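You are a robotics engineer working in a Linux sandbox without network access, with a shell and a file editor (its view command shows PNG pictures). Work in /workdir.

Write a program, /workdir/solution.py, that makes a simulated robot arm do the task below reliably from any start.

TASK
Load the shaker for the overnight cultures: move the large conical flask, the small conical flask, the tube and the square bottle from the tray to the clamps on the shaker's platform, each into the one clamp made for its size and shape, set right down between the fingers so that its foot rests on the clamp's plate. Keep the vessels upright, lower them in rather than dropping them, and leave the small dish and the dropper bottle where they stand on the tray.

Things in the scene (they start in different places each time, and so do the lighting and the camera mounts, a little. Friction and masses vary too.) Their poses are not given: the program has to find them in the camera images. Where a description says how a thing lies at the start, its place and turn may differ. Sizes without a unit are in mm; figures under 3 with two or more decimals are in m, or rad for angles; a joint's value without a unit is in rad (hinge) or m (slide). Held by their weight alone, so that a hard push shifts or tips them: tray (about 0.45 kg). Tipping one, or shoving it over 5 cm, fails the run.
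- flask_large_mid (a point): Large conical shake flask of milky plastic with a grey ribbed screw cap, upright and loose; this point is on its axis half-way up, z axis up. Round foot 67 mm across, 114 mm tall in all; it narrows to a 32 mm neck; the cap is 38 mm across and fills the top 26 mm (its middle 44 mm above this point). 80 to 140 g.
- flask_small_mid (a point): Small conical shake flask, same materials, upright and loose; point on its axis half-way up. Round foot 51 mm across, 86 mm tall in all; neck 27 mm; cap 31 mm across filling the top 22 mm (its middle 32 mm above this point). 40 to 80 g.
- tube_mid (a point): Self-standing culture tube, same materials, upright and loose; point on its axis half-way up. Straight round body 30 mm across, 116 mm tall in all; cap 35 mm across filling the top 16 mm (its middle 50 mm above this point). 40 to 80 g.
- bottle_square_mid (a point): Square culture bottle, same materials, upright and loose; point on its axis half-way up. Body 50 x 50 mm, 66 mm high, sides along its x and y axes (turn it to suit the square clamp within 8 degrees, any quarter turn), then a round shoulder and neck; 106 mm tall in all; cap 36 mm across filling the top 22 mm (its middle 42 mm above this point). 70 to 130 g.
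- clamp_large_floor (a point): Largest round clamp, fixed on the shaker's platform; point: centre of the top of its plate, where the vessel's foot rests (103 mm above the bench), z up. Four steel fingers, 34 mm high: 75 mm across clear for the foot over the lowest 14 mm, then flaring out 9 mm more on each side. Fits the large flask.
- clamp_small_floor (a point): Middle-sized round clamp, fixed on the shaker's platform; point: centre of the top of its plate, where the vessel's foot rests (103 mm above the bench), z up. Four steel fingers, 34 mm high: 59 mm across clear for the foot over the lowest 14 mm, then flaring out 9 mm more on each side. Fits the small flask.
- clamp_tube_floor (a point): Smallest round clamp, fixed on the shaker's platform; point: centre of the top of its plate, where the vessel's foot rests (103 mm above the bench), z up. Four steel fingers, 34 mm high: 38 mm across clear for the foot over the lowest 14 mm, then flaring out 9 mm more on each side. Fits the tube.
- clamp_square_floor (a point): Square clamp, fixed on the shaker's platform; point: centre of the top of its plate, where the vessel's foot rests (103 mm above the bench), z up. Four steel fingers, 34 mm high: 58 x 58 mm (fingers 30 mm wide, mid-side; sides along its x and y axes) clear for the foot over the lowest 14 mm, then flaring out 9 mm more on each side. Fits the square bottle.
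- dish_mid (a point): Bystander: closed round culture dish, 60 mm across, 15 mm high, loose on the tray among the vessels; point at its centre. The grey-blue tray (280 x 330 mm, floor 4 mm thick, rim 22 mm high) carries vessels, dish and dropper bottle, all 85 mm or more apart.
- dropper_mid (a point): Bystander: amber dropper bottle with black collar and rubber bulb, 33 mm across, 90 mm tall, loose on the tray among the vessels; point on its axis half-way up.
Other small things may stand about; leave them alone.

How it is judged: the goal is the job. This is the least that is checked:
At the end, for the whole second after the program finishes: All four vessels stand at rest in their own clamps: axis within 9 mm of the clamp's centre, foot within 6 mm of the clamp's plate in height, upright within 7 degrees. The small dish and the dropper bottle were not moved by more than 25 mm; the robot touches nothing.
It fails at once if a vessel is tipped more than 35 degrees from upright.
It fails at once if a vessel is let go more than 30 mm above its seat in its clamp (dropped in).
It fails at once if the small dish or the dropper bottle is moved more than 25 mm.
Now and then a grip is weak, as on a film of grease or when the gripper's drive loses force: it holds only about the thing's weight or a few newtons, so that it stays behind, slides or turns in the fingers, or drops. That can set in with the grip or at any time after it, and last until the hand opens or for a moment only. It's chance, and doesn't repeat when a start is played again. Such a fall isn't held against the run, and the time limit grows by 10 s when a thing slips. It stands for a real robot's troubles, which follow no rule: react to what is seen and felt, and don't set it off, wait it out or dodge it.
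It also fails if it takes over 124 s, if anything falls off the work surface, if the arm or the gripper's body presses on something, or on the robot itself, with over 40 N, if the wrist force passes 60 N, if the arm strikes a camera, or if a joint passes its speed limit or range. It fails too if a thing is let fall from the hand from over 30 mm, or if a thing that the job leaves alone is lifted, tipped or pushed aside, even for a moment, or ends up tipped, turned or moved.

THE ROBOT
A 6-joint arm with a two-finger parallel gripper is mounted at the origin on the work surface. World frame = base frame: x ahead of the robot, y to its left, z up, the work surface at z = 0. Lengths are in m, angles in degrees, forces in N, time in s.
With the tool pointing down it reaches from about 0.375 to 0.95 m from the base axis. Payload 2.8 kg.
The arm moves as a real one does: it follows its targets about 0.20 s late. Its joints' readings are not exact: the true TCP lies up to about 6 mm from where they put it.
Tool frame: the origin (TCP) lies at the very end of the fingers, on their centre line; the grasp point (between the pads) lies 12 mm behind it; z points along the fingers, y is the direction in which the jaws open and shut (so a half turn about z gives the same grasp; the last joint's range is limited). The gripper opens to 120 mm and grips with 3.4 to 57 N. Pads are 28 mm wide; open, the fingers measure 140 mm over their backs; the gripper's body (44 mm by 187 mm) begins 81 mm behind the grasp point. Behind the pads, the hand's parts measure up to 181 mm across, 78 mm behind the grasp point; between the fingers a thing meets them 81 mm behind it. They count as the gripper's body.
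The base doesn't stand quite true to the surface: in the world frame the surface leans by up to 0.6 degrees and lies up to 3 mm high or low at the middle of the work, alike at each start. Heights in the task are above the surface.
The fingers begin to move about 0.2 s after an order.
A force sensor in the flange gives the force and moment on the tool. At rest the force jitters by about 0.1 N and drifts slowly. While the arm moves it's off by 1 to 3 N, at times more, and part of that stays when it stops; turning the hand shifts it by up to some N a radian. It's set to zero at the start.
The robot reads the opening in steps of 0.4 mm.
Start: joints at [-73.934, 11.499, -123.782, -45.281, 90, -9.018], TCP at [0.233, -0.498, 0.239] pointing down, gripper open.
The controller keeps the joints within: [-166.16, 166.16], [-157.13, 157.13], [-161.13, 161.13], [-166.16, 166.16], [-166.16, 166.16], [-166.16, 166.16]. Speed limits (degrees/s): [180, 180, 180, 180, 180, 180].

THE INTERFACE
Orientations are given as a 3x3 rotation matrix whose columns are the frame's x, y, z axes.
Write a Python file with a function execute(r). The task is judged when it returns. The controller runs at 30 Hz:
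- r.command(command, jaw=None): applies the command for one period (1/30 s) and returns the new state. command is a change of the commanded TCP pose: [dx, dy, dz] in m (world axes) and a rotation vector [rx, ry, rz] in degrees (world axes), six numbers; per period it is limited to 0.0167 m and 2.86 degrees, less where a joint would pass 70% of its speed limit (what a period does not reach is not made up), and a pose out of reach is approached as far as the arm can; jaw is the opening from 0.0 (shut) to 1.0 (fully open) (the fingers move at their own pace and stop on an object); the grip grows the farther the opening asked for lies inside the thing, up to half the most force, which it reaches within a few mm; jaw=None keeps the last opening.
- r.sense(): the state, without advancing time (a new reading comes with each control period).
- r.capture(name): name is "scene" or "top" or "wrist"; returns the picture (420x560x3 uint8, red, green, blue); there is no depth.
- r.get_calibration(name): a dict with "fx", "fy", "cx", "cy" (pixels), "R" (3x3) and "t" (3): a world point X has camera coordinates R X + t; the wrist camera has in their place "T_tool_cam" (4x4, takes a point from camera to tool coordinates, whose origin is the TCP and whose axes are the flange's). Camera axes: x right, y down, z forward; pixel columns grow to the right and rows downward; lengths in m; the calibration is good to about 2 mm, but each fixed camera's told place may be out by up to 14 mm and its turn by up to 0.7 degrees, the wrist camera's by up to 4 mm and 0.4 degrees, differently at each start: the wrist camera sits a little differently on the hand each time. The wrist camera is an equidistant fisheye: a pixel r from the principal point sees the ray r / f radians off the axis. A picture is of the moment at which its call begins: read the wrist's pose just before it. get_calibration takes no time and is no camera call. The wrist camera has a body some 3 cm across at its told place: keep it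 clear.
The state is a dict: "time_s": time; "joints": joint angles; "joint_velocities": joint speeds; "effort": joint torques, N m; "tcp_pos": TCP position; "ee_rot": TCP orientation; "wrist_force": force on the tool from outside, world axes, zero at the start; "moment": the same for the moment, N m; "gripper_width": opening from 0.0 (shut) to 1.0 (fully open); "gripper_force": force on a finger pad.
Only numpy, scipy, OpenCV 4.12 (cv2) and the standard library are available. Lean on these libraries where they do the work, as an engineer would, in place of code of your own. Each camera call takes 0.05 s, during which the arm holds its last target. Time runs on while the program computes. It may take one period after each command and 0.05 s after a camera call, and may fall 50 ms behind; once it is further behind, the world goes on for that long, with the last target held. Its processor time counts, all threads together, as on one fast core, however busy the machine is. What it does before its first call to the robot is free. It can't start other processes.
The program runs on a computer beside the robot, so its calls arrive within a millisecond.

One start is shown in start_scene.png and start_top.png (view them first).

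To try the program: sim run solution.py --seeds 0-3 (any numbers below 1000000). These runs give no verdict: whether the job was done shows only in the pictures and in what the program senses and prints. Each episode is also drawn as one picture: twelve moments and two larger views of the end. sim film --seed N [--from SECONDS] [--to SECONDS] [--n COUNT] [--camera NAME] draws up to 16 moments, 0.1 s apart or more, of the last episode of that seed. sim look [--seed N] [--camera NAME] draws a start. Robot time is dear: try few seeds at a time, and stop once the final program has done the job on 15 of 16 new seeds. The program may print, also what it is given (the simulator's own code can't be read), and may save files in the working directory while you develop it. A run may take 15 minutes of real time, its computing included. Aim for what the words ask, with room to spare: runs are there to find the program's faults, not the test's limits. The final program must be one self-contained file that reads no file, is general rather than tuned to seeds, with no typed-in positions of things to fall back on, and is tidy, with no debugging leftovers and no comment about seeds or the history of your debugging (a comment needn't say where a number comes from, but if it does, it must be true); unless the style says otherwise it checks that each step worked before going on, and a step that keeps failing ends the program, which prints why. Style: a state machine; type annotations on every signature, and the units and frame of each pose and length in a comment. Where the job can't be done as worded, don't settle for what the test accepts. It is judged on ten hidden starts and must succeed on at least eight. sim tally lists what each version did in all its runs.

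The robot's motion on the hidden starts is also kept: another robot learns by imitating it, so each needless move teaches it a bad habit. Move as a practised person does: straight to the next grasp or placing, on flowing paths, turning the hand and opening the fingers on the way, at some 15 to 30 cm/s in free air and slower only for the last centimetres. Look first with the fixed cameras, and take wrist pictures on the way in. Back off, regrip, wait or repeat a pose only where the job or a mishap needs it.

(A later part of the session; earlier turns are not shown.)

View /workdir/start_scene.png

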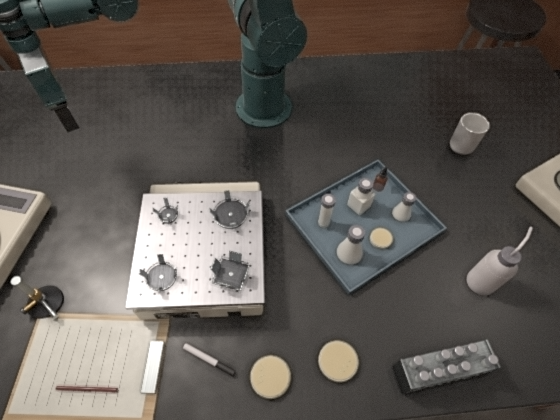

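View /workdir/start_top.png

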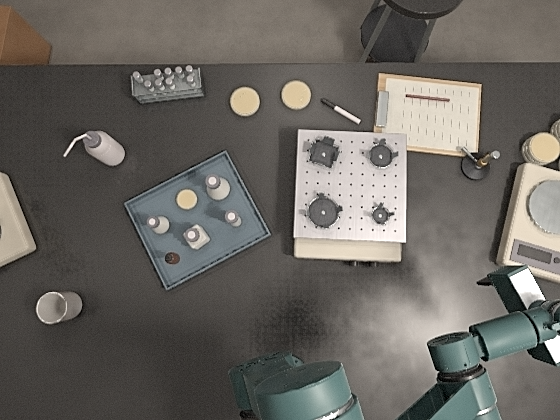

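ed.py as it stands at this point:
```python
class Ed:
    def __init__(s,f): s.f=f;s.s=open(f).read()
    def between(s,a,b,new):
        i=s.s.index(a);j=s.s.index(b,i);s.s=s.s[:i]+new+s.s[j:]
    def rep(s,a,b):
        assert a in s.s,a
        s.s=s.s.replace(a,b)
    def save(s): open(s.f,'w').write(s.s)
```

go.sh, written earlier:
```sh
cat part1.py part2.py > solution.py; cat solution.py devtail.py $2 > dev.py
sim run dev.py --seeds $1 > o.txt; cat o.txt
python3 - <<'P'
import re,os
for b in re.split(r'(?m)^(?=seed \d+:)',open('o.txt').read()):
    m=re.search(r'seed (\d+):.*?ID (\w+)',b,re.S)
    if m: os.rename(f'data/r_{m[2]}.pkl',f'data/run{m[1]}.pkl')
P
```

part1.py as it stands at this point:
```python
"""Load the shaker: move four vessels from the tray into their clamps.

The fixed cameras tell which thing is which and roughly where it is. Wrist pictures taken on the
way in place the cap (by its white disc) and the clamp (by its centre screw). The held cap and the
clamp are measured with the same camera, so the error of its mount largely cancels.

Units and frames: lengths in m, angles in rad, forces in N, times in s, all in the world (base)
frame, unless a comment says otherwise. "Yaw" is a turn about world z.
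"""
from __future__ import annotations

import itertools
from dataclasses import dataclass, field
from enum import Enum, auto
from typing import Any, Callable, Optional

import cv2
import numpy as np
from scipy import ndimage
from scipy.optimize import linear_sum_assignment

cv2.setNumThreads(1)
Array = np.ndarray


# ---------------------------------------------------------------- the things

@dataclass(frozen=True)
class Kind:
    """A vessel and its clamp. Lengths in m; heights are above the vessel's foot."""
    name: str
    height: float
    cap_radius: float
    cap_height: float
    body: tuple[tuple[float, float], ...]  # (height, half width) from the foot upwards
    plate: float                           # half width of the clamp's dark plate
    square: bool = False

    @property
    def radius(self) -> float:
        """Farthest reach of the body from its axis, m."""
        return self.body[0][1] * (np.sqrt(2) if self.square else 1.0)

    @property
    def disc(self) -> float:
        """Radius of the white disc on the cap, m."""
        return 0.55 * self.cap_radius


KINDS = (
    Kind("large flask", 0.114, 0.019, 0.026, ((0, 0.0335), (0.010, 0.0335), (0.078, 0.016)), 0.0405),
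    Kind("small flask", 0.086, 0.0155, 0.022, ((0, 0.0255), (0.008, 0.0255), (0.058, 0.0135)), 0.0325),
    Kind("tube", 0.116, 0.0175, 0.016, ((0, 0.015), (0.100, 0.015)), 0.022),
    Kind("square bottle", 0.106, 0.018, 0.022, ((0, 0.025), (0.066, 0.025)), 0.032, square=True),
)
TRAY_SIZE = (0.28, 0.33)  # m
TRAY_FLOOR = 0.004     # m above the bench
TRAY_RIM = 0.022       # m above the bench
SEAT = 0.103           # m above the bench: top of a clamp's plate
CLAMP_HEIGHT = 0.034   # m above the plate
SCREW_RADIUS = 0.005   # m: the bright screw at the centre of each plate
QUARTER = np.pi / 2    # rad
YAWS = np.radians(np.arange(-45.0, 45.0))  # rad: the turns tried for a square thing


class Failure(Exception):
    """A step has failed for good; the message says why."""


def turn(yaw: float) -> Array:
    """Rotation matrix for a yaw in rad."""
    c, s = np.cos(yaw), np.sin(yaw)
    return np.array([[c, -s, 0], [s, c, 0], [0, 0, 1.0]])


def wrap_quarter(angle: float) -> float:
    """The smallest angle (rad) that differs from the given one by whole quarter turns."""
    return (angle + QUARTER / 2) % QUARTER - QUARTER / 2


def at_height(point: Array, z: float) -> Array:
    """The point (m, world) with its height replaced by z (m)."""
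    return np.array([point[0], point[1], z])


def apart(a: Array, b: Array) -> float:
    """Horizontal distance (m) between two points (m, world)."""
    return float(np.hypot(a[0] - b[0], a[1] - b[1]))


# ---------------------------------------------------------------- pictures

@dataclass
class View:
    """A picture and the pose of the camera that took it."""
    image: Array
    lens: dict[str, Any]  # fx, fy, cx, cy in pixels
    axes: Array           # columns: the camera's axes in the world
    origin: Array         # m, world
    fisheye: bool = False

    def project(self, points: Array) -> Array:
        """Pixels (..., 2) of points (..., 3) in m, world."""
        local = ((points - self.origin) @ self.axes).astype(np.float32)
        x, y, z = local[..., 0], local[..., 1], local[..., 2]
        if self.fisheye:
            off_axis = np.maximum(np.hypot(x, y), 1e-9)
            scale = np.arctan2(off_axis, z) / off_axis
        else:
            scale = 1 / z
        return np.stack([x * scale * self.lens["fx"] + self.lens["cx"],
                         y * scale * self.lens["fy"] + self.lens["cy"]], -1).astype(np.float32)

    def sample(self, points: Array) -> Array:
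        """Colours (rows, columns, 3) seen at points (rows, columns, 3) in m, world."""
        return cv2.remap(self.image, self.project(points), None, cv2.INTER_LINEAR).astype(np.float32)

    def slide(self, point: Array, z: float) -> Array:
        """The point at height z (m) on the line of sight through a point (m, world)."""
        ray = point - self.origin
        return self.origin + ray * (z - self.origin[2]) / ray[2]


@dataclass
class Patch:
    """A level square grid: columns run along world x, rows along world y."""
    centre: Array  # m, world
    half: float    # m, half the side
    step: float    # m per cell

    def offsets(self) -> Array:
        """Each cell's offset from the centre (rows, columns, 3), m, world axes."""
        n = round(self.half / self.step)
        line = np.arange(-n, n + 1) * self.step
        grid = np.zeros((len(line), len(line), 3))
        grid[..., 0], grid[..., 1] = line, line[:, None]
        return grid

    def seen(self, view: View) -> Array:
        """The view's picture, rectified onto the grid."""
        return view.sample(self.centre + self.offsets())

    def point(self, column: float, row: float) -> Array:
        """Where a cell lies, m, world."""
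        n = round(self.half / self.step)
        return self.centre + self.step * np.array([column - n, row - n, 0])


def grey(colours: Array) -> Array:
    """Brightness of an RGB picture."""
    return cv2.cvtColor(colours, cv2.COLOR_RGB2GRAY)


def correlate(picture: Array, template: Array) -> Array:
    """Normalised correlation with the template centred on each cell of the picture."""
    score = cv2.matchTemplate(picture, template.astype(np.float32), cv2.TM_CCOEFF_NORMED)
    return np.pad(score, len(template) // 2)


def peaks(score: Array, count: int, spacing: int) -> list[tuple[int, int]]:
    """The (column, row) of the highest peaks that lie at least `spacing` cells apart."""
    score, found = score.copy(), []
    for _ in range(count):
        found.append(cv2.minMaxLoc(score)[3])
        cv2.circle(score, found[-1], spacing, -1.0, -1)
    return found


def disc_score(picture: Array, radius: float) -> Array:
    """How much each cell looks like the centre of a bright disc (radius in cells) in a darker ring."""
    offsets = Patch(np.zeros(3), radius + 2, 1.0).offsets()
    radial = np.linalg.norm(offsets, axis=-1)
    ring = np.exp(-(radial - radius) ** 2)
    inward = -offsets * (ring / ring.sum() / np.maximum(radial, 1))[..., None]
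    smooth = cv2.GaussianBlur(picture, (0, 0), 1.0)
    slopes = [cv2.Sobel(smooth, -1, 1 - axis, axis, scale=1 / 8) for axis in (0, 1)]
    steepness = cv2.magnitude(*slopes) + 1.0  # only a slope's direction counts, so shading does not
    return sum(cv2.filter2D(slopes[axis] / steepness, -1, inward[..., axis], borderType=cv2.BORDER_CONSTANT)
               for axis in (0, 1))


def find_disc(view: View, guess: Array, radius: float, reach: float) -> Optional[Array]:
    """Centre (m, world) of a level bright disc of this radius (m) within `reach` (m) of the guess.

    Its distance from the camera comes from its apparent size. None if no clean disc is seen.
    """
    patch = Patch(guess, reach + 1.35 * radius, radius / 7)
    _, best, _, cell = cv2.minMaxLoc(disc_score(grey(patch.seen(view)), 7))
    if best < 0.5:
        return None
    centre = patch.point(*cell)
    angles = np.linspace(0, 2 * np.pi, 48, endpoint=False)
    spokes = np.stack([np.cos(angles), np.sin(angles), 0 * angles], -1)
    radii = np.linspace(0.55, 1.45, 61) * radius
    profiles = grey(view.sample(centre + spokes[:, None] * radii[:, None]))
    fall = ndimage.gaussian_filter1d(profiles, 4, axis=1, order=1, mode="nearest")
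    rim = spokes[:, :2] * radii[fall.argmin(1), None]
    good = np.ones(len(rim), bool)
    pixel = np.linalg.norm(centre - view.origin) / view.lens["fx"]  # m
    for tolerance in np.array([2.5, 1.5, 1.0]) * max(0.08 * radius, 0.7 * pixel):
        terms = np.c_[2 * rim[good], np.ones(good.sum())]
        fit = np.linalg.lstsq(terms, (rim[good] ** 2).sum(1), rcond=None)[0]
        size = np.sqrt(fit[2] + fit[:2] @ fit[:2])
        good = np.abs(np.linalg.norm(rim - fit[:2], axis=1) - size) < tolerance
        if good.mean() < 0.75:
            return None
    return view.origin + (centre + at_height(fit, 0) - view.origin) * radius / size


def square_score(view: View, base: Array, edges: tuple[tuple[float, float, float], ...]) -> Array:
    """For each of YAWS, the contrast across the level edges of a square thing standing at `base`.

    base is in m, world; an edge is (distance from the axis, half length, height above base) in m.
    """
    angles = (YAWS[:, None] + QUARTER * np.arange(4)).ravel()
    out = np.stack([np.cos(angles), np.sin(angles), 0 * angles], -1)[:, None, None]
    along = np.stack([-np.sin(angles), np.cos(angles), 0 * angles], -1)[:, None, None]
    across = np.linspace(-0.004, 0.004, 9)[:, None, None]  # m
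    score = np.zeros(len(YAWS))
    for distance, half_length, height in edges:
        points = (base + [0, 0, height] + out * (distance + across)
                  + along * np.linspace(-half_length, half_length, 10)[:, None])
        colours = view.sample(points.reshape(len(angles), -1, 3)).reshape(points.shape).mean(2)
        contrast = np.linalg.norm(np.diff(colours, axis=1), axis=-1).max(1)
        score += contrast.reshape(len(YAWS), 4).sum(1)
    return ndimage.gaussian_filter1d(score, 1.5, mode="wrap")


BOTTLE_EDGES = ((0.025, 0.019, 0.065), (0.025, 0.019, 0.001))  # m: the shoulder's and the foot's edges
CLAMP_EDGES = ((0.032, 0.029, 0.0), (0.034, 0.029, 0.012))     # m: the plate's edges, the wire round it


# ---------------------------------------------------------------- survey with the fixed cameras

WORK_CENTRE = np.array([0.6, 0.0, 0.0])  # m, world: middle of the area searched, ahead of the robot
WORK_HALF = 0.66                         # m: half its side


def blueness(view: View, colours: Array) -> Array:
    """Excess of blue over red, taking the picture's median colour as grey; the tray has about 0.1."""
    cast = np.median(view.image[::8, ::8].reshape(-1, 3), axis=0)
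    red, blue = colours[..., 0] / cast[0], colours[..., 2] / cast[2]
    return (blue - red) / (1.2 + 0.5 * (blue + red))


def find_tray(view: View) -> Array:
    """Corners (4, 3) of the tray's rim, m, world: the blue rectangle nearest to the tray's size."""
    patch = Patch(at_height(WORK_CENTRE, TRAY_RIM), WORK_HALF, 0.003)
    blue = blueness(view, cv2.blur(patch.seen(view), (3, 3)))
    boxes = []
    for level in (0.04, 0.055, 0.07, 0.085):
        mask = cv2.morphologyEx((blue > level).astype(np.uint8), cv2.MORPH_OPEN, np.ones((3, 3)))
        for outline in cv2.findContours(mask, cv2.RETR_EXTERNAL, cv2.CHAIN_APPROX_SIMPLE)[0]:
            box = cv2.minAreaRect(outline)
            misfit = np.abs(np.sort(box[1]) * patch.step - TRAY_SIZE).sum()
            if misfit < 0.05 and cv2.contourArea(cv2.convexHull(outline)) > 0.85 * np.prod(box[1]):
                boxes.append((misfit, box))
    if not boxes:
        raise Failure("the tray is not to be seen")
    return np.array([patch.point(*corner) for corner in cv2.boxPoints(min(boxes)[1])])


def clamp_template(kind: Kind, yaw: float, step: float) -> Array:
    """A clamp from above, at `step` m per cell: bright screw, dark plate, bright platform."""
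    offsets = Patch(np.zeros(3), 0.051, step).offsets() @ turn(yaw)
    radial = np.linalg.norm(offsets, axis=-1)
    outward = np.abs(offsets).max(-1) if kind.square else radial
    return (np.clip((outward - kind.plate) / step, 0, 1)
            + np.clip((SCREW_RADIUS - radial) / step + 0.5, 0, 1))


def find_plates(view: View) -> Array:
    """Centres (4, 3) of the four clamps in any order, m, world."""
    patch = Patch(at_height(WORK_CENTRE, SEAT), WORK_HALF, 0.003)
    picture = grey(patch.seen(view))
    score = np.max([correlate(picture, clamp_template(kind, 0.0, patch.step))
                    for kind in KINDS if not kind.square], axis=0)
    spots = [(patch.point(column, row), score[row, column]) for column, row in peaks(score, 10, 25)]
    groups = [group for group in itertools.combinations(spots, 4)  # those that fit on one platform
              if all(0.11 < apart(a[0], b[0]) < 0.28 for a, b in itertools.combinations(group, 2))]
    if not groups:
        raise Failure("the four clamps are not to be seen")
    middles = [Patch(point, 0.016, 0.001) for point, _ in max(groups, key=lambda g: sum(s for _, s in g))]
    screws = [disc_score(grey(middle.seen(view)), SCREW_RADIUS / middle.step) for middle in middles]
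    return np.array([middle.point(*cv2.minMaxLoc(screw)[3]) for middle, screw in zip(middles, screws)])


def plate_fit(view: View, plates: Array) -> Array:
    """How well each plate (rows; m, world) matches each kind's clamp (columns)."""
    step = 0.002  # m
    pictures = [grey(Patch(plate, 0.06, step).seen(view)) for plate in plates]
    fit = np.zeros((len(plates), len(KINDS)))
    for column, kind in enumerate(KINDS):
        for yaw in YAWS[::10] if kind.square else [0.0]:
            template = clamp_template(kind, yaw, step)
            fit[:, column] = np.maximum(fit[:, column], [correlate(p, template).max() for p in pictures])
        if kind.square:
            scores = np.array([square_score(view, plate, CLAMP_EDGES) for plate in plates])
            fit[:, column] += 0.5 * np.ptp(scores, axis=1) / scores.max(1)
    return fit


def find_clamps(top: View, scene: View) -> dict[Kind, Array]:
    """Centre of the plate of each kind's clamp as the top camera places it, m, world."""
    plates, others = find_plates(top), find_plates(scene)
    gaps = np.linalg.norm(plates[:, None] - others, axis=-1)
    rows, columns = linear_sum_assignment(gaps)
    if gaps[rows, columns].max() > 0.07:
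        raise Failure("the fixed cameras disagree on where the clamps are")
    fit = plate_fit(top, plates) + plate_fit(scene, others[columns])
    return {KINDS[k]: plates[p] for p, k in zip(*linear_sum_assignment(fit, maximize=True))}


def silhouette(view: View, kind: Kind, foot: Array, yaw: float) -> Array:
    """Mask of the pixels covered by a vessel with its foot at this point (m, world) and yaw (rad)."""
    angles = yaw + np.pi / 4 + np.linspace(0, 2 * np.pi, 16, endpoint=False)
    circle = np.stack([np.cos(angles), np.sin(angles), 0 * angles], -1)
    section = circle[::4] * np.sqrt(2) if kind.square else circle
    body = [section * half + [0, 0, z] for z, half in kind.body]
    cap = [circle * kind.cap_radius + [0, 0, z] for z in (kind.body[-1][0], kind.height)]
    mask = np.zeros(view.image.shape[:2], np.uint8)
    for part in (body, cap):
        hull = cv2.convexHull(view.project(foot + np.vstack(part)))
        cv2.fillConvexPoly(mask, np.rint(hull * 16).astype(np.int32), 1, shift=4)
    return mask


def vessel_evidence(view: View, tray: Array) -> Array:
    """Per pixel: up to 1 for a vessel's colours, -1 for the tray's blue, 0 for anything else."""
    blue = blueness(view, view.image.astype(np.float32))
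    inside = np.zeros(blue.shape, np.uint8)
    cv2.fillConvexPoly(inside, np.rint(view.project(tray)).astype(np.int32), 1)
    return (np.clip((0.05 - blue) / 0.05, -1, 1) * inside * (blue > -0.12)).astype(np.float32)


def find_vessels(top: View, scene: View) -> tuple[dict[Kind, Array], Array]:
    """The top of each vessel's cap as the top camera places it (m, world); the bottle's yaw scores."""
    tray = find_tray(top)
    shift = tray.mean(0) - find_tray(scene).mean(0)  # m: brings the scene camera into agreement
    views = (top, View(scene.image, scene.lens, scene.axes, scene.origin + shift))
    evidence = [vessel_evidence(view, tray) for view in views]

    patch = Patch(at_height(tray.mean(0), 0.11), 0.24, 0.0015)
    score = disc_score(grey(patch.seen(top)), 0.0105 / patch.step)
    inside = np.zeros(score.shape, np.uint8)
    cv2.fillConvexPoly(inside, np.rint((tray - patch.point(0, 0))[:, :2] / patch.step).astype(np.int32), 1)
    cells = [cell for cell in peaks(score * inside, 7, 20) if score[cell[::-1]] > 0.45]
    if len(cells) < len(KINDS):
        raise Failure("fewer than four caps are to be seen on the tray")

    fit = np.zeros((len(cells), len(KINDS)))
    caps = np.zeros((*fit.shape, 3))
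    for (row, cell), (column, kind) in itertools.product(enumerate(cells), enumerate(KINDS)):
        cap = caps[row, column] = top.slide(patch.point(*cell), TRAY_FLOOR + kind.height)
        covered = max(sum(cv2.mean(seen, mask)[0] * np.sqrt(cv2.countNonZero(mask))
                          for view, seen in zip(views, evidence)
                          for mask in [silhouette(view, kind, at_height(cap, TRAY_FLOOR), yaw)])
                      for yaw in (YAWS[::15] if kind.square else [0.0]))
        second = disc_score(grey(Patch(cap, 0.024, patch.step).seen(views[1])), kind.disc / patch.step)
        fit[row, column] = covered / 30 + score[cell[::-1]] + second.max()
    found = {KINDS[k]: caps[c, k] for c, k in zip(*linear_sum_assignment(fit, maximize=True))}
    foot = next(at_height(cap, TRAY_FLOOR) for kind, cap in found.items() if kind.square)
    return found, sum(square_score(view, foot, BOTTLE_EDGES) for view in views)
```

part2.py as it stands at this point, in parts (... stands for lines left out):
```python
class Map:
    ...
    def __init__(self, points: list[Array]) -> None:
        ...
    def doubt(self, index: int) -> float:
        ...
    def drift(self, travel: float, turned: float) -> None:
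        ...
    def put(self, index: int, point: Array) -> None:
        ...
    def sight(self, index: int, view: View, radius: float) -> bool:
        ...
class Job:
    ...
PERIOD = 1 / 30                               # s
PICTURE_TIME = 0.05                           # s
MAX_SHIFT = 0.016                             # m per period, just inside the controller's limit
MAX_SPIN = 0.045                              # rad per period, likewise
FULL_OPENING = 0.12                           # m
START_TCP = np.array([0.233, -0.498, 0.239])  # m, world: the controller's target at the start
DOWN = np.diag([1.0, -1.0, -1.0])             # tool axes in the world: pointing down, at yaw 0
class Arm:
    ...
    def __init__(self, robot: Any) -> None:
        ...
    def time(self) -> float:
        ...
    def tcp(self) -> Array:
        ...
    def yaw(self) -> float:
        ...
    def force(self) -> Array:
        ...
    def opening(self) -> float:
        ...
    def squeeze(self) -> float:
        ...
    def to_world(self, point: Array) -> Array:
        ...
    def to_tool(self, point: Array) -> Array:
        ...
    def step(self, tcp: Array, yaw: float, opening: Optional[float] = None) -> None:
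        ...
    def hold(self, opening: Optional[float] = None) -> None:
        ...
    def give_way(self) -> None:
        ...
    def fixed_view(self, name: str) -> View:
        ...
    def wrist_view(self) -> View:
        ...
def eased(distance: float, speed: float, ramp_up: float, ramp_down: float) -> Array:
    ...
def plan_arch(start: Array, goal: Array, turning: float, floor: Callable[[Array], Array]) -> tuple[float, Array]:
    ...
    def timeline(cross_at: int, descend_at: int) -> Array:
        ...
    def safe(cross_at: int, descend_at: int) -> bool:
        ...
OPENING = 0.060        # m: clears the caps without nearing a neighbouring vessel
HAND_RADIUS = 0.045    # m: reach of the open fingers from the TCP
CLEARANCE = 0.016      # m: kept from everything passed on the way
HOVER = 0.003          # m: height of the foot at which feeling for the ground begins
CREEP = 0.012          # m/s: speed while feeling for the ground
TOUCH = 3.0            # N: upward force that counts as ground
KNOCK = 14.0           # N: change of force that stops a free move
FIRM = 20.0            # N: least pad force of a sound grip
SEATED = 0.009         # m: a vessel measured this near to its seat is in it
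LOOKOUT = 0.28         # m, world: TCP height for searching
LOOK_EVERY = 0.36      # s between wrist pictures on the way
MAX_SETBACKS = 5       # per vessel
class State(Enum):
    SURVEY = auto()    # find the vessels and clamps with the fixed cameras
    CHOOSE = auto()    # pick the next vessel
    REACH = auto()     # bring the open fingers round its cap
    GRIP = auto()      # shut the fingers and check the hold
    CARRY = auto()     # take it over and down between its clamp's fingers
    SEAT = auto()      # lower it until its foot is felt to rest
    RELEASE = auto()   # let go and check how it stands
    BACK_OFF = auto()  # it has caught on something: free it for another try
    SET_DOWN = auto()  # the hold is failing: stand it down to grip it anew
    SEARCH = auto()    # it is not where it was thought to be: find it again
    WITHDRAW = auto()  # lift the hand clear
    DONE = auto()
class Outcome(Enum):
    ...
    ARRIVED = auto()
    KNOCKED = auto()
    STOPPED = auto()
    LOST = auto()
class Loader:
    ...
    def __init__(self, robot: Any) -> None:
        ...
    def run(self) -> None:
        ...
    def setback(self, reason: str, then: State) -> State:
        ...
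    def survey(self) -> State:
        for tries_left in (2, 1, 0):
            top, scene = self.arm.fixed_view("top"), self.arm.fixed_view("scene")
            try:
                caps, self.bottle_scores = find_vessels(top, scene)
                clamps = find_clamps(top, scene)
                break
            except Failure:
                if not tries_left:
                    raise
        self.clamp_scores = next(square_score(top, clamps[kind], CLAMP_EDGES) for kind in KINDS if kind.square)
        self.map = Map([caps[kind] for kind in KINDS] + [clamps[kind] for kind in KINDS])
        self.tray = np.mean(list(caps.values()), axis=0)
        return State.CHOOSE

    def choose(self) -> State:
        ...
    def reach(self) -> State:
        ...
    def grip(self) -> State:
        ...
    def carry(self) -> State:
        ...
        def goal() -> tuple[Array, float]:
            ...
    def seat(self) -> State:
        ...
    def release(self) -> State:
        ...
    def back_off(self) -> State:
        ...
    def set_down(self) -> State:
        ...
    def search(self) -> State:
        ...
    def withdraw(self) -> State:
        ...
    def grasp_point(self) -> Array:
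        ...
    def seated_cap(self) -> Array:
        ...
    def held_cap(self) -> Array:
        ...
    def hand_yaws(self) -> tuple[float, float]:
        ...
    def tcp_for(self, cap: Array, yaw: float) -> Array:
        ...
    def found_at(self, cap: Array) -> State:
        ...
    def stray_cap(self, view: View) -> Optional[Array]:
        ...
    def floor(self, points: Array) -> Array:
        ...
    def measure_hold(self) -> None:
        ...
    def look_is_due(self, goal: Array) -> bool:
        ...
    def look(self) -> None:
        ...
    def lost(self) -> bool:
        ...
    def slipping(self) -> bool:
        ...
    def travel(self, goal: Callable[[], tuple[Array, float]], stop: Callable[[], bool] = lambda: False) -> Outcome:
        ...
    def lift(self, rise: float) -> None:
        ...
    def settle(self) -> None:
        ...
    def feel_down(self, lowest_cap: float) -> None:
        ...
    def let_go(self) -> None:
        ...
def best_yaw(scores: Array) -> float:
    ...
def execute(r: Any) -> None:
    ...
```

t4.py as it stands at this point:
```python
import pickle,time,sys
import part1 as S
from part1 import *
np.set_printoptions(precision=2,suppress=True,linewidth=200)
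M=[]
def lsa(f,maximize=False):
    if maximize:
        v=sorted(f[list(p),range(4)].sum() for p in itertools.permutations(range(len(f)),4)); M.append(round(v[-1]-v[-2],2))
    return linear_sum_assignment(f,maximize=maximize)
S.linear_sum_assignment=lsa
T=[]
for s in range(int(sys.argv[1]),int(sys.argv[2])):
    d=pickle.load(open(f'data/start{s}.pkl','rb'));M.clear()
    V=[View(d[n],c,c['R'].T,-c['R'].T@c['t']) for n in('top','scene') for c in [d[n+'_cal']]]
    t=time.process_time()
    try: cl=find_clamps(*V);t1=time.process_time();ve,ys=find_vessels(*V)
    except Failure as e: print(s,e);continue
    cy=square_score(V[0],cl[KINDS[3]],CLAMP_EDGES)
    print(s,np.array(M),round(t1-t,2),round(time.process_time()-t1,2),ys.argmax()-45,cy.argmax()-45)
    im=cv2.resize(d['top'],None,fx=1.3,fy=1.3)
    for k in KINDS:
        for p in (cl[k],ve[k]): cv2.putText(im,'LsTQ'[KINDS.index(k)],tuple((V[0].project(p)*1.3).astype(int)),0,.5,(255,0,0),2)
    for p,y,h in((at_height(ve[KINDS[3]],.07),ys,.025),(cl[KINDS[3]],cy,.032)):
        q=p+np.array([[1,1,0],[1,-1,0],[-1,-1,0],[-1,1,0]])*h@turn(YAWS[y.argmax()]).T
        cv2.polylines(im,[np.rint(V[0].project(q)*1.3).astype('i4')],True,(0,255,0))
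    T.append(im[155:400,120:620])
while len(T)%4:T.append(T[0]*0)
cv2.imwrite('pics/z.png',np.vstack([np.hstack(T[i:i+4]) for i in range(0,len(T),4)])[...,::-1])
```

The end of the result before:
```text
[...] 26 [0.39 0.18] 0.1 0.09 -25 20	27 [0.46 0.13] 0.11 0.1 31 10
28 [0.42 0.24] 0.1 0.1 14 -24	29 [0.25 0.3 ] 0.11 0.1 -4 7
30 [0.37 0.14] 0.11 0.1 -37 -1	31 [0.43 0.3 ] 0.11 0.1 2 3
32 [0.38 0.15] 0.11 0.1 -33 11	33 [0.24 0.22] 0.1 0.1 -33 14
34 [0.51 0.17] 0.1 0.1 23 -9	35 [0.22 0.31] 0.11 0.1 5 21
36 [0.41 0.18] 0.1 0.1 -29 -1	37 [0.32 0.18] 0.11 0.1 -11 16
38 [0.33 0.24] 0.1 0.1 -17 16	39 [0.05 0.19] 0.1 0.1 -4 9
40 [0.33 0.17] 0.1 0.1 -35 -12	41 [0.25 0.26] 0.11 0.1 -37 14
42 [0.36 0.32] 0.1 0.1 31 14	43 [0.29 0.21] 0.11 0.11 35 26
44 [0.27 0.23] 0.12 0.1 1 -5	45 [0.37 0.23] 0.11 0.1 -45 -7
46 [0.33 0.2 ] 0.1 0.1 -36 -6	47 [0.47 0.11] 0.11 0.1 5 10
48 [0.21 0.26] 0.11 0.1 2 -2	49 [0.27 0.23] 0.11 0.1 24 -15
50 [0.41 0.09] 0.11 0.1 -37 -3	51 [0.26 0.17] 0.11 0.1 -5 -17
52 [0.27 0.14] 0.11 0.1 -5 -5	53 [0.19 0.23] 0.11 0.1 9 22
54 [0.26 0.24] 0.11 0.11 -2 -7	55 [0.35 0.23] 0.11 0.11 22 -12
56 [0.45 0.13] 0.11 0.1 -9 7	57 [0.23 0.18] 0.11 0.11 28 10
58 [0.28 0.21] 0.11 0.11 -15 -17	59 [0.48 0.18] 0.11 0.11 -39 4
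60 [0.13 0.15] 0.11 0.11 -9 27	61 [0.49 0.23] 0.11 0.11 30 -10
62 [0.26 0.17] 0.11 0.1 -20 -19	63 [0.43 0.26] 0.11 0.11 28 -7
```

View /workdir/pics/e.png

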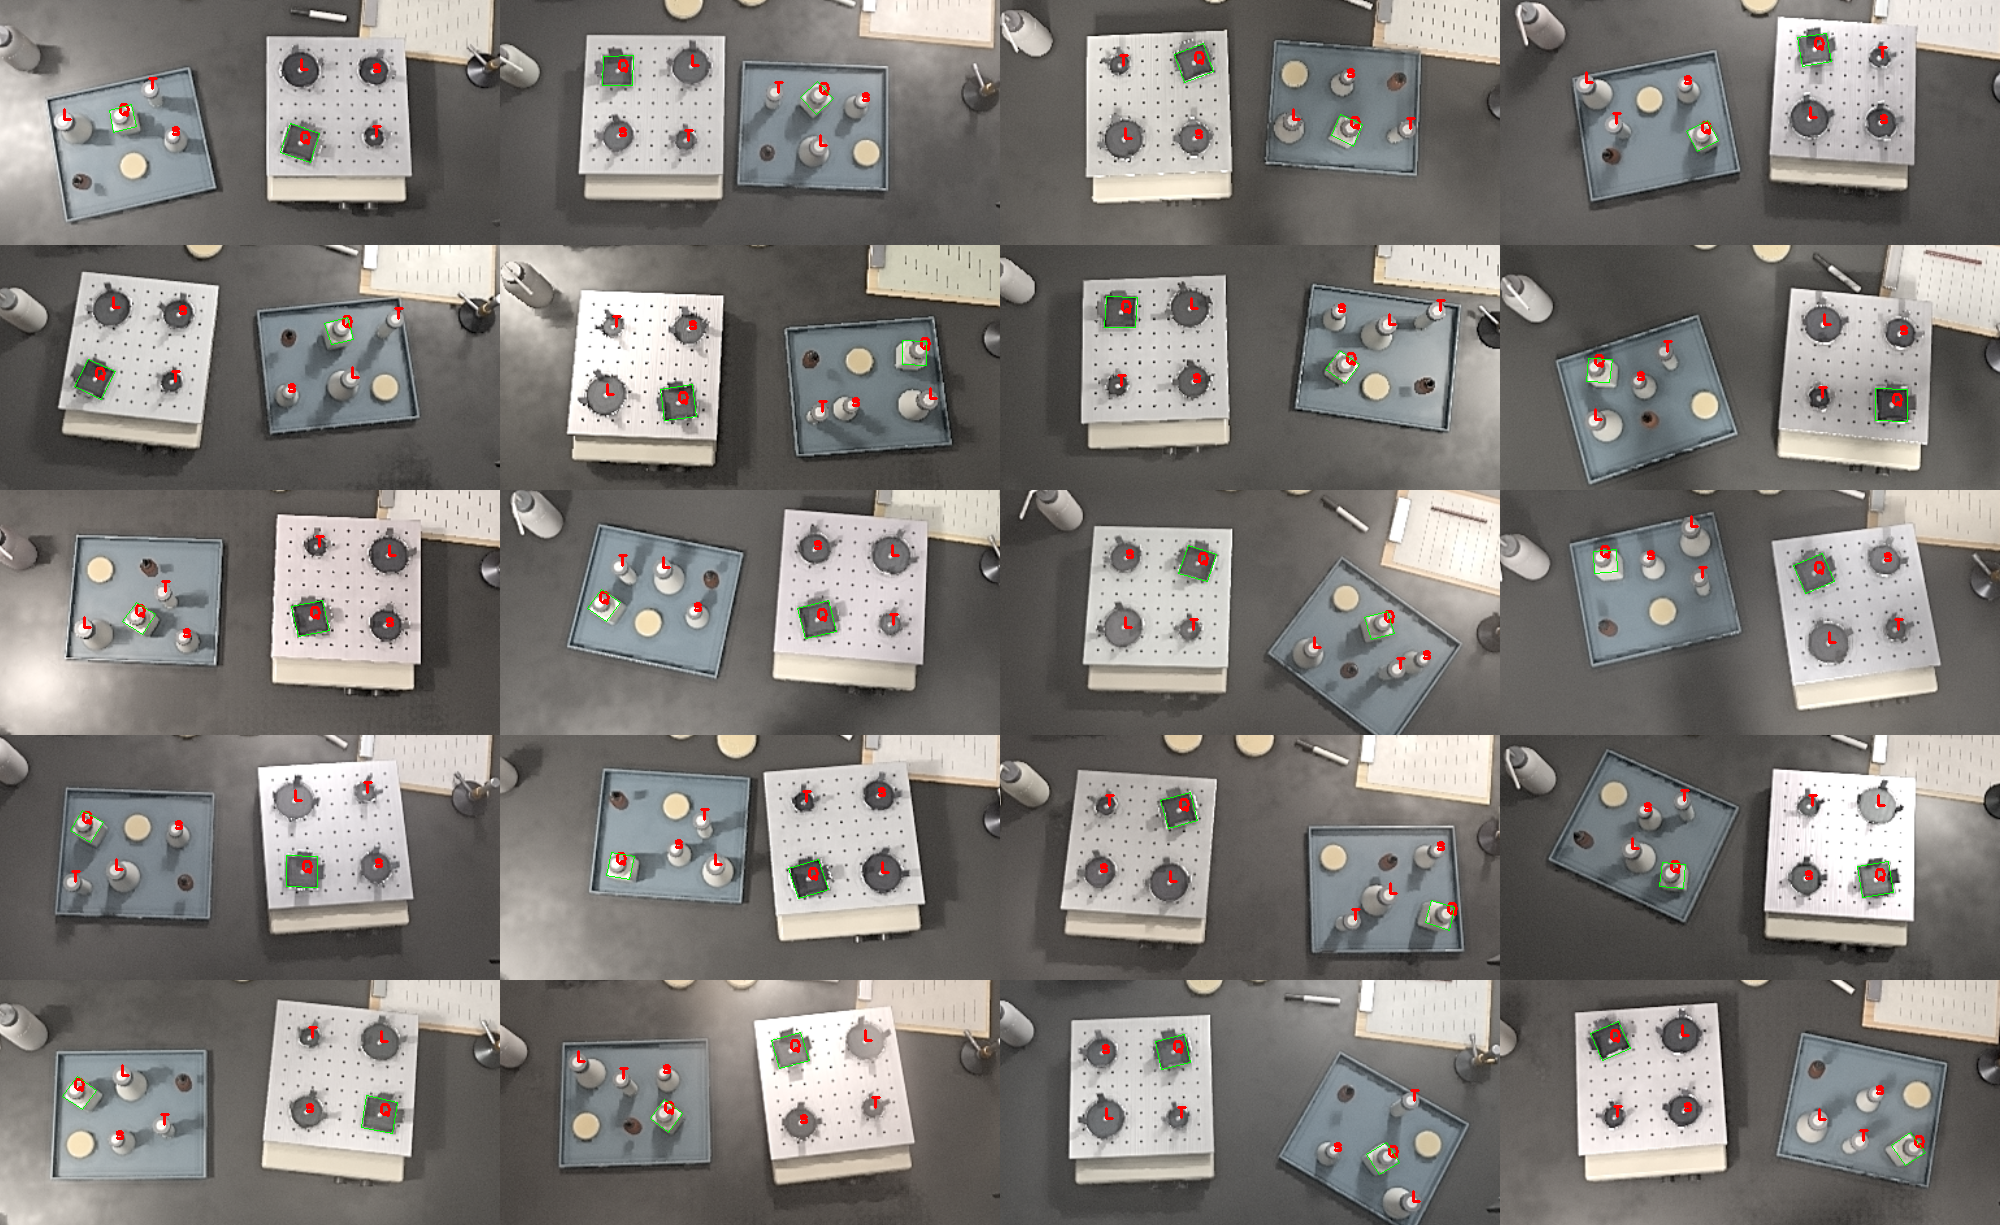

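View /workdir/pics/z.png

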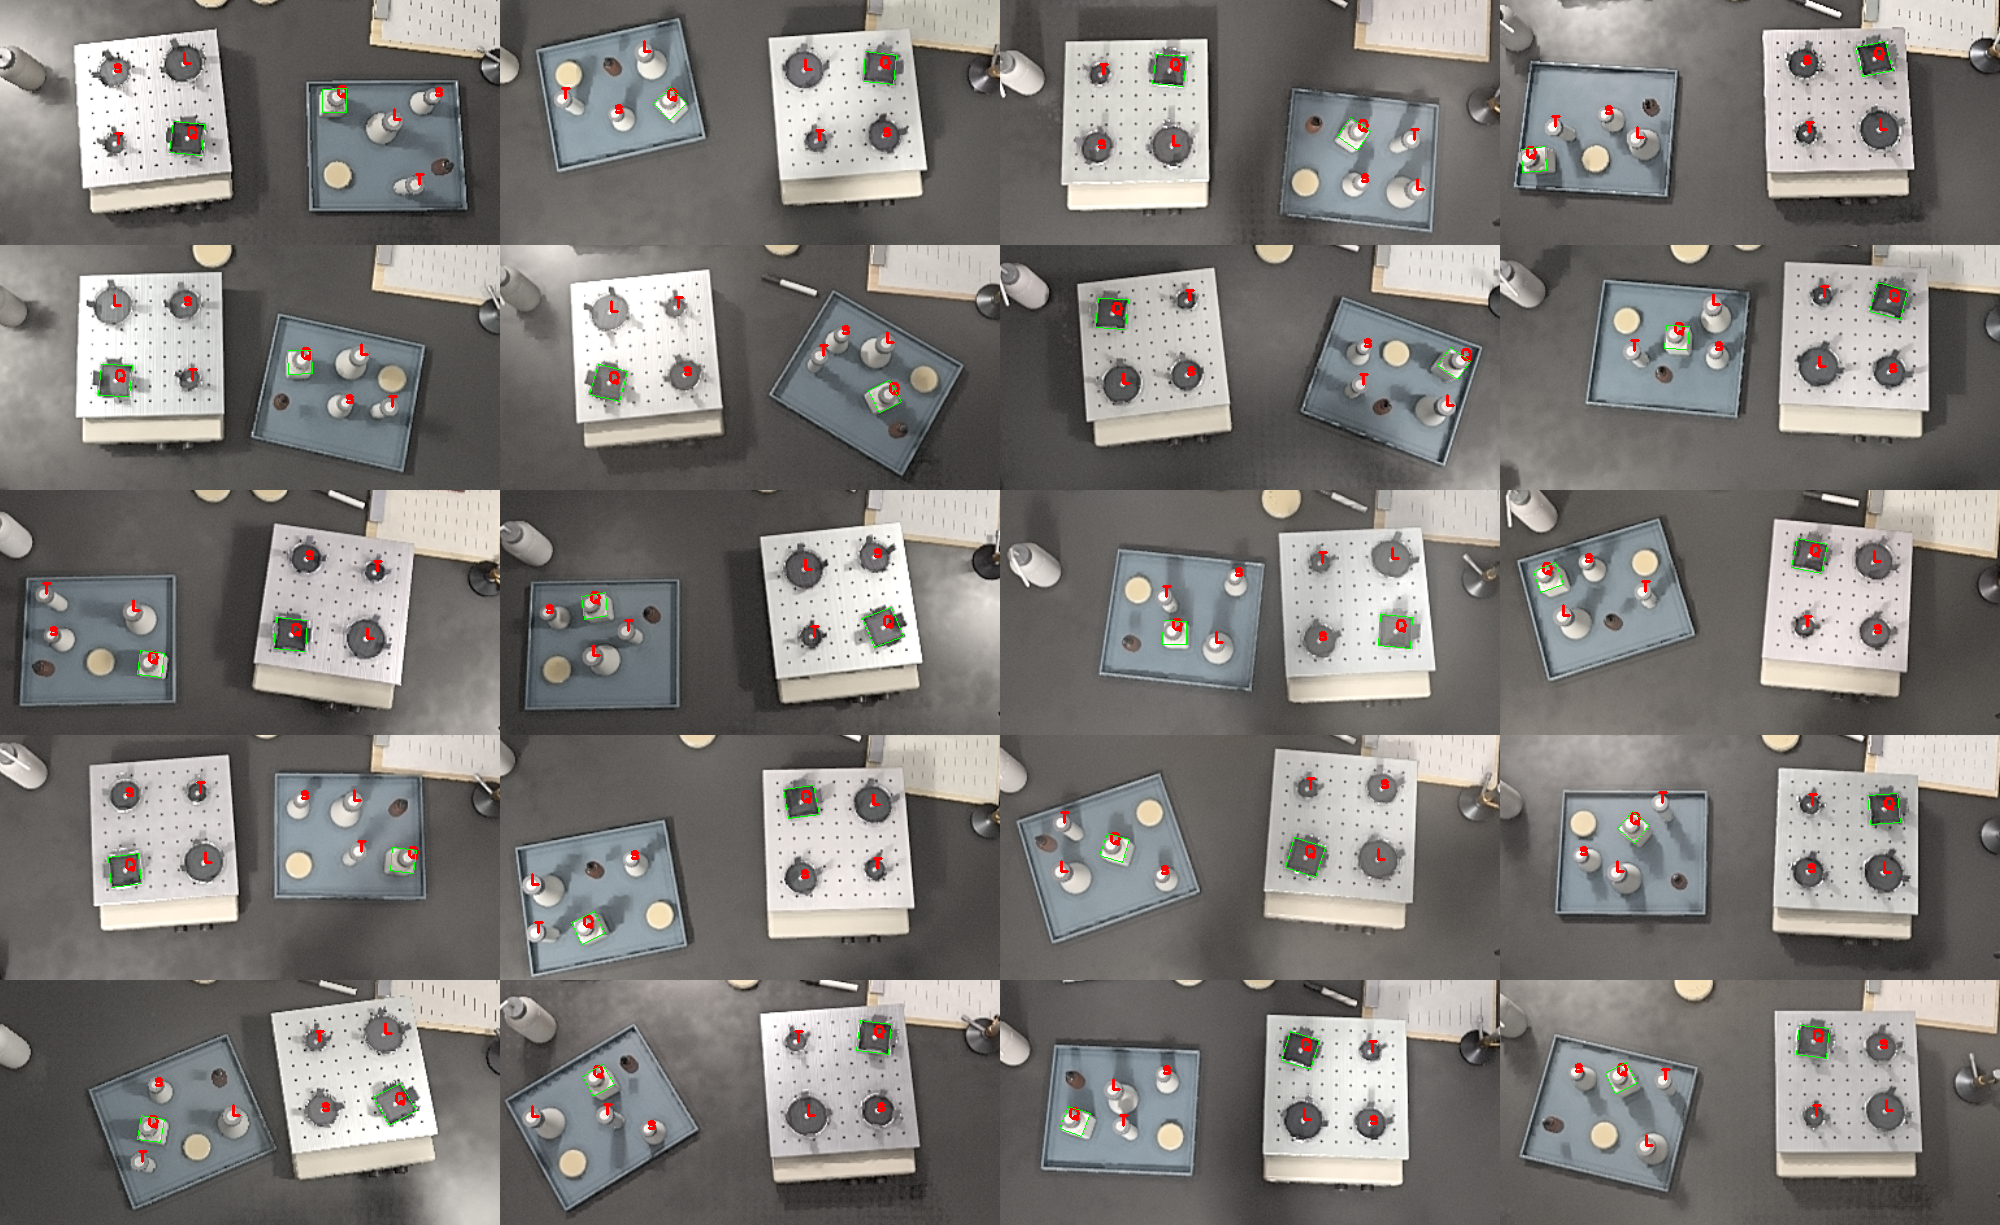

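```bash
cd /workdir; OMP_NUM_THREADS=1 python3 t4.py 0 64 > a.txt; python3 - <<'E'
from ed import Ed
e=Ed('part1.py')
e.between("def find_plates","def plate_fit",'''def find_plates(views: tuple[View, View]) -> list[Array]:
    """Rough centres of the four clamps in any order, m, world."""
    patch = Patch(at_height(WORK_CENTRE, SEAT), WORK_HALF, 0.003)
    templates = [clamp_template(kind, 0.0, patch.step) for kind in KINDS if not kind.square]
    pictures = [grey(patch.seen(view)) for view in views]
    score = sum(np.max([correlate(picture, template) for template in templates], axis=0) for picture in pictures)
    spots = [(patch.point(column, row), score[row, column]) for column, row in peaks(score, 10, 25)]
    groups = [group for group in itertools.combinations(spots, 4)  # those that fit on one platform
              if all(0.11 < apart(a[0], b[0]) < 0.28 for a, b in itertools.combinations(group, 2))]
    if not groups:
        raise Failure("the four clamps are not to be seen")
    return [point for point, _ in max(groups, key=lambda group: sum(value for _, value in group))]


def find_screw(view: View, plate: Array) -> Array:
    """A plate's centre as this fixed camera sees it, from its rough centre (both m, world)."""
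    patch = Patch(plate, 0.016, 0.001)
    return patch.point(*cv2.minMaxLoc(disc_score(grey(patch.seen(view)), SCREW_RADIUS / patch.step))[3])


''')
e.rep("def plate_fit(view: View, plates: Array)","def plate_fit(view: View, plates: list[Array])")
e.between("def find_clamps","def silhouette",'''def find_clamps(views: tuple[View, View]) -> tuple[dict[Kind, Array], Array]:
    """The centre of each kind's clamp as the top camera places it (m, world); the square one's yaw scores."""
    rough = find_plates(views)
    plates = [[find_screw(view, plate) for plate in rough] for view in views]
    fit = sum(plate_fit(view, seen) for view, seen in zip(views, plates))
    chosen = {KINDS[k]: p for p, k in zip(*linear_sum_assignment(fit, maximize=True))}
    square = next(p for kind, p in chosen.items() if kind.square)
    return ({kind: plates[0][p] for kind, p in chosen.items()},
            sum(square_score(view, seen[square], CLAMP_EDGES) for view, seen in zip(views, plates)))


''')
e.between("def find_vessels","    evidence =",'''def cover(view: View, evidence: Array, kind: Kind, foot: Array, yaw: float) -> float:
    """How well a vessel at this foot point (m, world) and yaw (rad) explains the evidence; about 0 to 1."""
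    mask = silhouette(view, kind, foot, yaw)
    return cv2.mean(evidence, mask)[0] * np.sqrt(cv2.countNonZero(mask)) / 30


def find_vessels(views: tuple[View, View], tray: Array) -> tuple[dict[Kind, Array], Array]:
    """The top of each vessel's cap as the top camera places it (m, world); the bottle's yaw scores.

    views are the top and the scene camera's; tray holds the corners of its rim (m, world).
    """
    top, scene = views
''')
e.between("        covered = max","    found =",'''        foot = at_height(cap, TRAY_FLOOR)
        covered = max(sum(cover(view, seen, kind, foot, yaw) for view, seen in zip(views, evidence))
                      for yaw in (YAWS[::15] if kind.square else [0.0]))
        second = disc_score(grey(Patch(cap, 0.024, patch.step).seen(scene)), kind.disc / patch.step)
        fit[row, column] = covered + score[cell[::-1]] + second.max()
''')
e.between("TRAY_SIZE =","YAWS =",'''TRAY_SIZE = (0.28, 0.33)  # m
TRAY_FLOOR = 0.004        # m above the bench
TRAY_RIM = 0.022          # m above the bench
SEAT = 0.103              # m above the bench: top of a clamp's plate
CLAMP_HEIGHT = 0.034      # m above the plate
SCREW_RADIUS = 0.005      # m: the bright screw at the centre of each plate
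QUARTER = np.pi / 2       # rad
''')
e.save()
e=Ed('part2.py')
e.between("                caps, self.bottle_scores","                break",'''                tray = find_tray(top)
                scene.origin += tray.mean(0) - find_tray(scene).mean(0)  # makes the two cameras agree
                caps, self.bottle_scores = find_vessels((top, scene), tray)
                clamps, self.clamp_scores = find_clamps((top, scene))
''')
e.between("        self.clamp_scores = next","        self.map = Map(","")
e.save()
e=Ed('t4.py')
e.rep("try: cl=find_clamps(*V);t1=time.process_time();ve,ys=find_vessels(*V)","try: tr=find_tray(V[0]);V[1].origin+=tr.mean(0)-find_tray(V[1]).mean(0);cl,cy=find_clamps(V);t1=time.process_time();ve,ys=find_vessels(V,tr)")
e.rep("    cy=square_score(V[0],cl[KINDS[3]],CLAMP_EDGES)\n","");e.save()
E
OMP_NUM_THREADS=1 python3 t4.py 0 64 > b.txt; paste a.txt b.txt | tr -d '[]' | awk '{d=$7-$14; if (d>3||d<-3||$9<0.16||$6!=$13) print}'; wc -l b.txt; bash go.sh 39,42,44,55
```

```text
19 0.13 0.12 0.11 0.11 -16 3	19 0.12 0.12 0.15 0.08 -16 3
39 0.05 0.19 0.11 0.11 -4 9	39 0.05 0.19 0.15 0.08 -4 9
60 0.13 0.15 0.11 0.1 -9 27	60 0.12 0.15 0.14 0.08 -9 27
64 b.txt
seed 39: ran (32.56 s, 0.29 s of it while the program computed)
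  peaks (forces smoothed over 0.04 s; joint_speed as a share of its limit): {'wrist_N': 8.3, 'joint_speed': 0.3}
  printed:
     4.51 large  grip>CARRY w 37.4 held [  1.4   0.  -29.6]
    4.6 s, large flask: the grip gave way as it was lifted
     4.91 large  set_down>RELEASE 
     5.26 large  release>GRIP off [-101.3  502.1  -96.3]
     5.67 large  grip>CARRY w 37.4 held [  1.4   0.  -29.7]
     9.61 large  seat>RELEASE held [  1.7  -0.1 -30. ] gap [ 1.2 -0.6 -0.3] doubt 1.2
     9.96 large  release>CHOOSE off [ 1.6 -0.9 -0.3]
    13.16 square grip>CARRY w 35.5 held [  0.3   0.  -27. ] yaws [-6. -6.  9.]
    16.66 square seat>RELEASE held [  0.7  -0.1 -27.6] gap [ 1.3 -0.9  0.9] doubt 1.2
    17.01 square release>CHOOSE off [ 2.  -0.6  0.2]
    20.48 small  grip>CARRY w 30.3 held [  0.6   0.  -26.5]
    23.91 small  seat>RELEASE held [  0.4   0.1 -26.1] gap [ 1.6 -0.8 -0.4] doubt 1.1
    24.29 small  release>CHOOSE off [ 2.6 -0.7 -0.1]
    26.86 tube   grip>CARRY w 34.4 held [  0.2   0.  -22.9]
    29.99 tube   seat>RELEASE held [ -0.1   0.1 -22.2] gap [ 1.1 -0.4 -2. ] doubt 0.9
    30.38 tube   release>CHOOSE off [ 1.1  0.4 -1.7]
    All four vessels stand in their clamps.
    ID 1a478d
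seed 42: ran (34.81 s, 0.28 s of it while the program computed)
  peaks (forces smoothed over 0.04 s; joint_speed as a share of its limit): {'wrist_N': 6.85, 'joint_speed': 0.35}
  printed:
     2.99 small  grip>CARRY w 30.3 held [ -0.5   0.  -26.8]
     6.83 small  seat>RELEASE held [ -1.1   0.2 -26. ] gap [1.8 0.4 2.3] doubt 0.7
     7.21 small  release>CHOOSE off [ 1.8 -0.6  1.4]
    11.51 large  grip>CARRY w 37.4 held [ -1.4   0.  -27.3]
    15.78 large  seat>RELEASE held [ -1.5   0.2 -27.4] gap [1.7 0.3 3.2] doubt 1.2
    16.12 large  release>CHOOSE off [ 1.6 -0.5  2.1]
    19.82 square grip>CARRY w 35.5 held [ -1.6   0.  -24.8] yaws [38. 37. 14.]
    23.46 square seat>RELEASE held [ -1.7   0.2 -24.7] gap [1.7 0.  2.6] doubt 0.8
    23.81 square release>CHOOSE off [ 1.6 -1.1  1.5]
    27.14 tube   grip>CARRY w 34.4 held [ -1.5   0.  -21.2]
    27.3 s, tube: the grip gave way as it was lifted
    27.61 tube   set_down>RELEASE 
    27.99 tube   release>GRIP off [  37.9 -479.5 -103.4]
    28.41 tube   grip>CARRY w 34.4 held [ -1.5   0.  -21.9]
    32.27 tube   seat>RELEASE held [ -2.3   0.3 -20.6] gap [ 0.8 -0.  -1.7] doubt 0.8
    32.66 tube   release>CHOOSE off [ 0.4 -0.2 -1.5]
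    All four vessels stand in their clamps.
    ID 402199
seed 44: ran (34.55 s, 0.25 s of it while the program computed)
  peaks (forces smoothed over 0.04 s; joint_speed as a share of its limit): {'wrist_N': 8.59, 'joint_speed': 0.3}
  printed:
    2.0 s, small flask: its cap was not seen on the way in
     2.05 small  search>REACH 
     3.08 small  grip>CARRY w 30.3 held [ -4.6   0.  -16.6]
     7.75 small  seat>RELEASE held [ -4.8   0.1 -15.9] gap [ 1.2  0.2 -1.9] doubt 1.1
     8.13 small  release>CHOOSE off [ 1.7 -1.6 -1.9]
    11.1 s, tube: its cap was not seen on the way in
    11.15 tube   search>REACH 
    12.22 tube   grip>CARRY w 34.4 held [ -4.    0.  -16.4]
    16.65 tube   seat>RELEASE held [ -3.5   0.  -17.1] gap [ 1.2  0.4 -1. ] doubt 1.1
    17.03 tube   release>CHOOSE off [-1.  -0.1  1.3]
    20.57 large  grip>CARRY w 37.4 held [ -2.3   0.  -23.3]
    20.7 s, large flask: the grip gave way as it was lifted
    20.93 large  set_down>RELEASE 
    21.28 large  release>REACH off [-120.4 -422.9 -102.5]
    21.90 large  grip>CARRY w 37.4 held [ -1.7   0.  -26.3]
    25.70 large  seat>RELEASE held [ -1.6   0.  -26.4] gap [ 1.1 -0.1 -1.6] doubt 3.8
    26.05 large  release>CHOOSE off [ 1.1 -0.8 -2. ]
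    28.82 square grip>CARRY w 35.5 held [ -2.2   0.  -20.8] yaws [ 1.  0. -5.]
    32.02 square seat>RELEASE held [ -2.4  -0.1 -17.4] gap [ 1.5 -0.  -0.2] doubt 2.9
    32.40 square release>CHOOSE off [ 1.8  0.1 -0.4]
    All four vessels stand in their clamps.
    ID c2e800
seed 55: ran (36.43 s, 0.26 s of it while the program computed)
  peaks (forces smoothed over 0.04 s; joint_speed as a share of its limit): {'wrist_N': 7.2, 'joint_speed': 0.25}
  printed:
     5.07 small  grip>CARRY w 30.3 held [  0.7   0.  -26.9]
     9.60 small  seat>RELEASE held [  0.1   0.1 -26.1] gap [ 1.2 -0.9 -1. ] doubt 1.3
     9.98 small  release>CHOOSE off [ 1.8 -1.3 -0.9]
    13.98 large  grip>CARRY w 37.4 held [  1.2   0.  -29.7]
    18.58 large  seat>RELEASE held [  0.5   0.1 -28.7] gap [ 1.1 -0.6 -1.4] doubt 1.2
    18.93 large  release>CHOOSE off [ 2.  -0.6 -1.1]
    23.10 square grip>CARRY w 35.5 held [  1.    0.  -27.4] yaws [ 22.  22. -12.]
    27.20 square seat>RELEASE held [  0.7   0.  -27.1] gap [ 1.2 -0.5 -0.9] doubt 1.4
    27.55 square release>CHOOSE off [ 1.7 -0.5 -0.9]
    30.42 tube   grip>CARRY w 34.4 held [  0.1   0.  -22.9]
    33.88 tube   seat>RELEASE held [ -0.6   0.1 -22.1] gap [ 1.2 -0.5 -2.5] doubt 1.0
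    34.27 tube   release>CHOOSE off [ 1.9  0.5 -2.4]
    All four vessels stand in their clamps.
    ID c3c954
seed 39 drawn, picture: /workdir/pics/film_81_39.png
seed 42 drawn, picture: /workdir/pics/film_81_42.png
seed 44 drawn, picture: /workdir/pics/film_81_44.png
seed 55 drawn, picture: /workdir/pics/film_81_55.png
4 run
```

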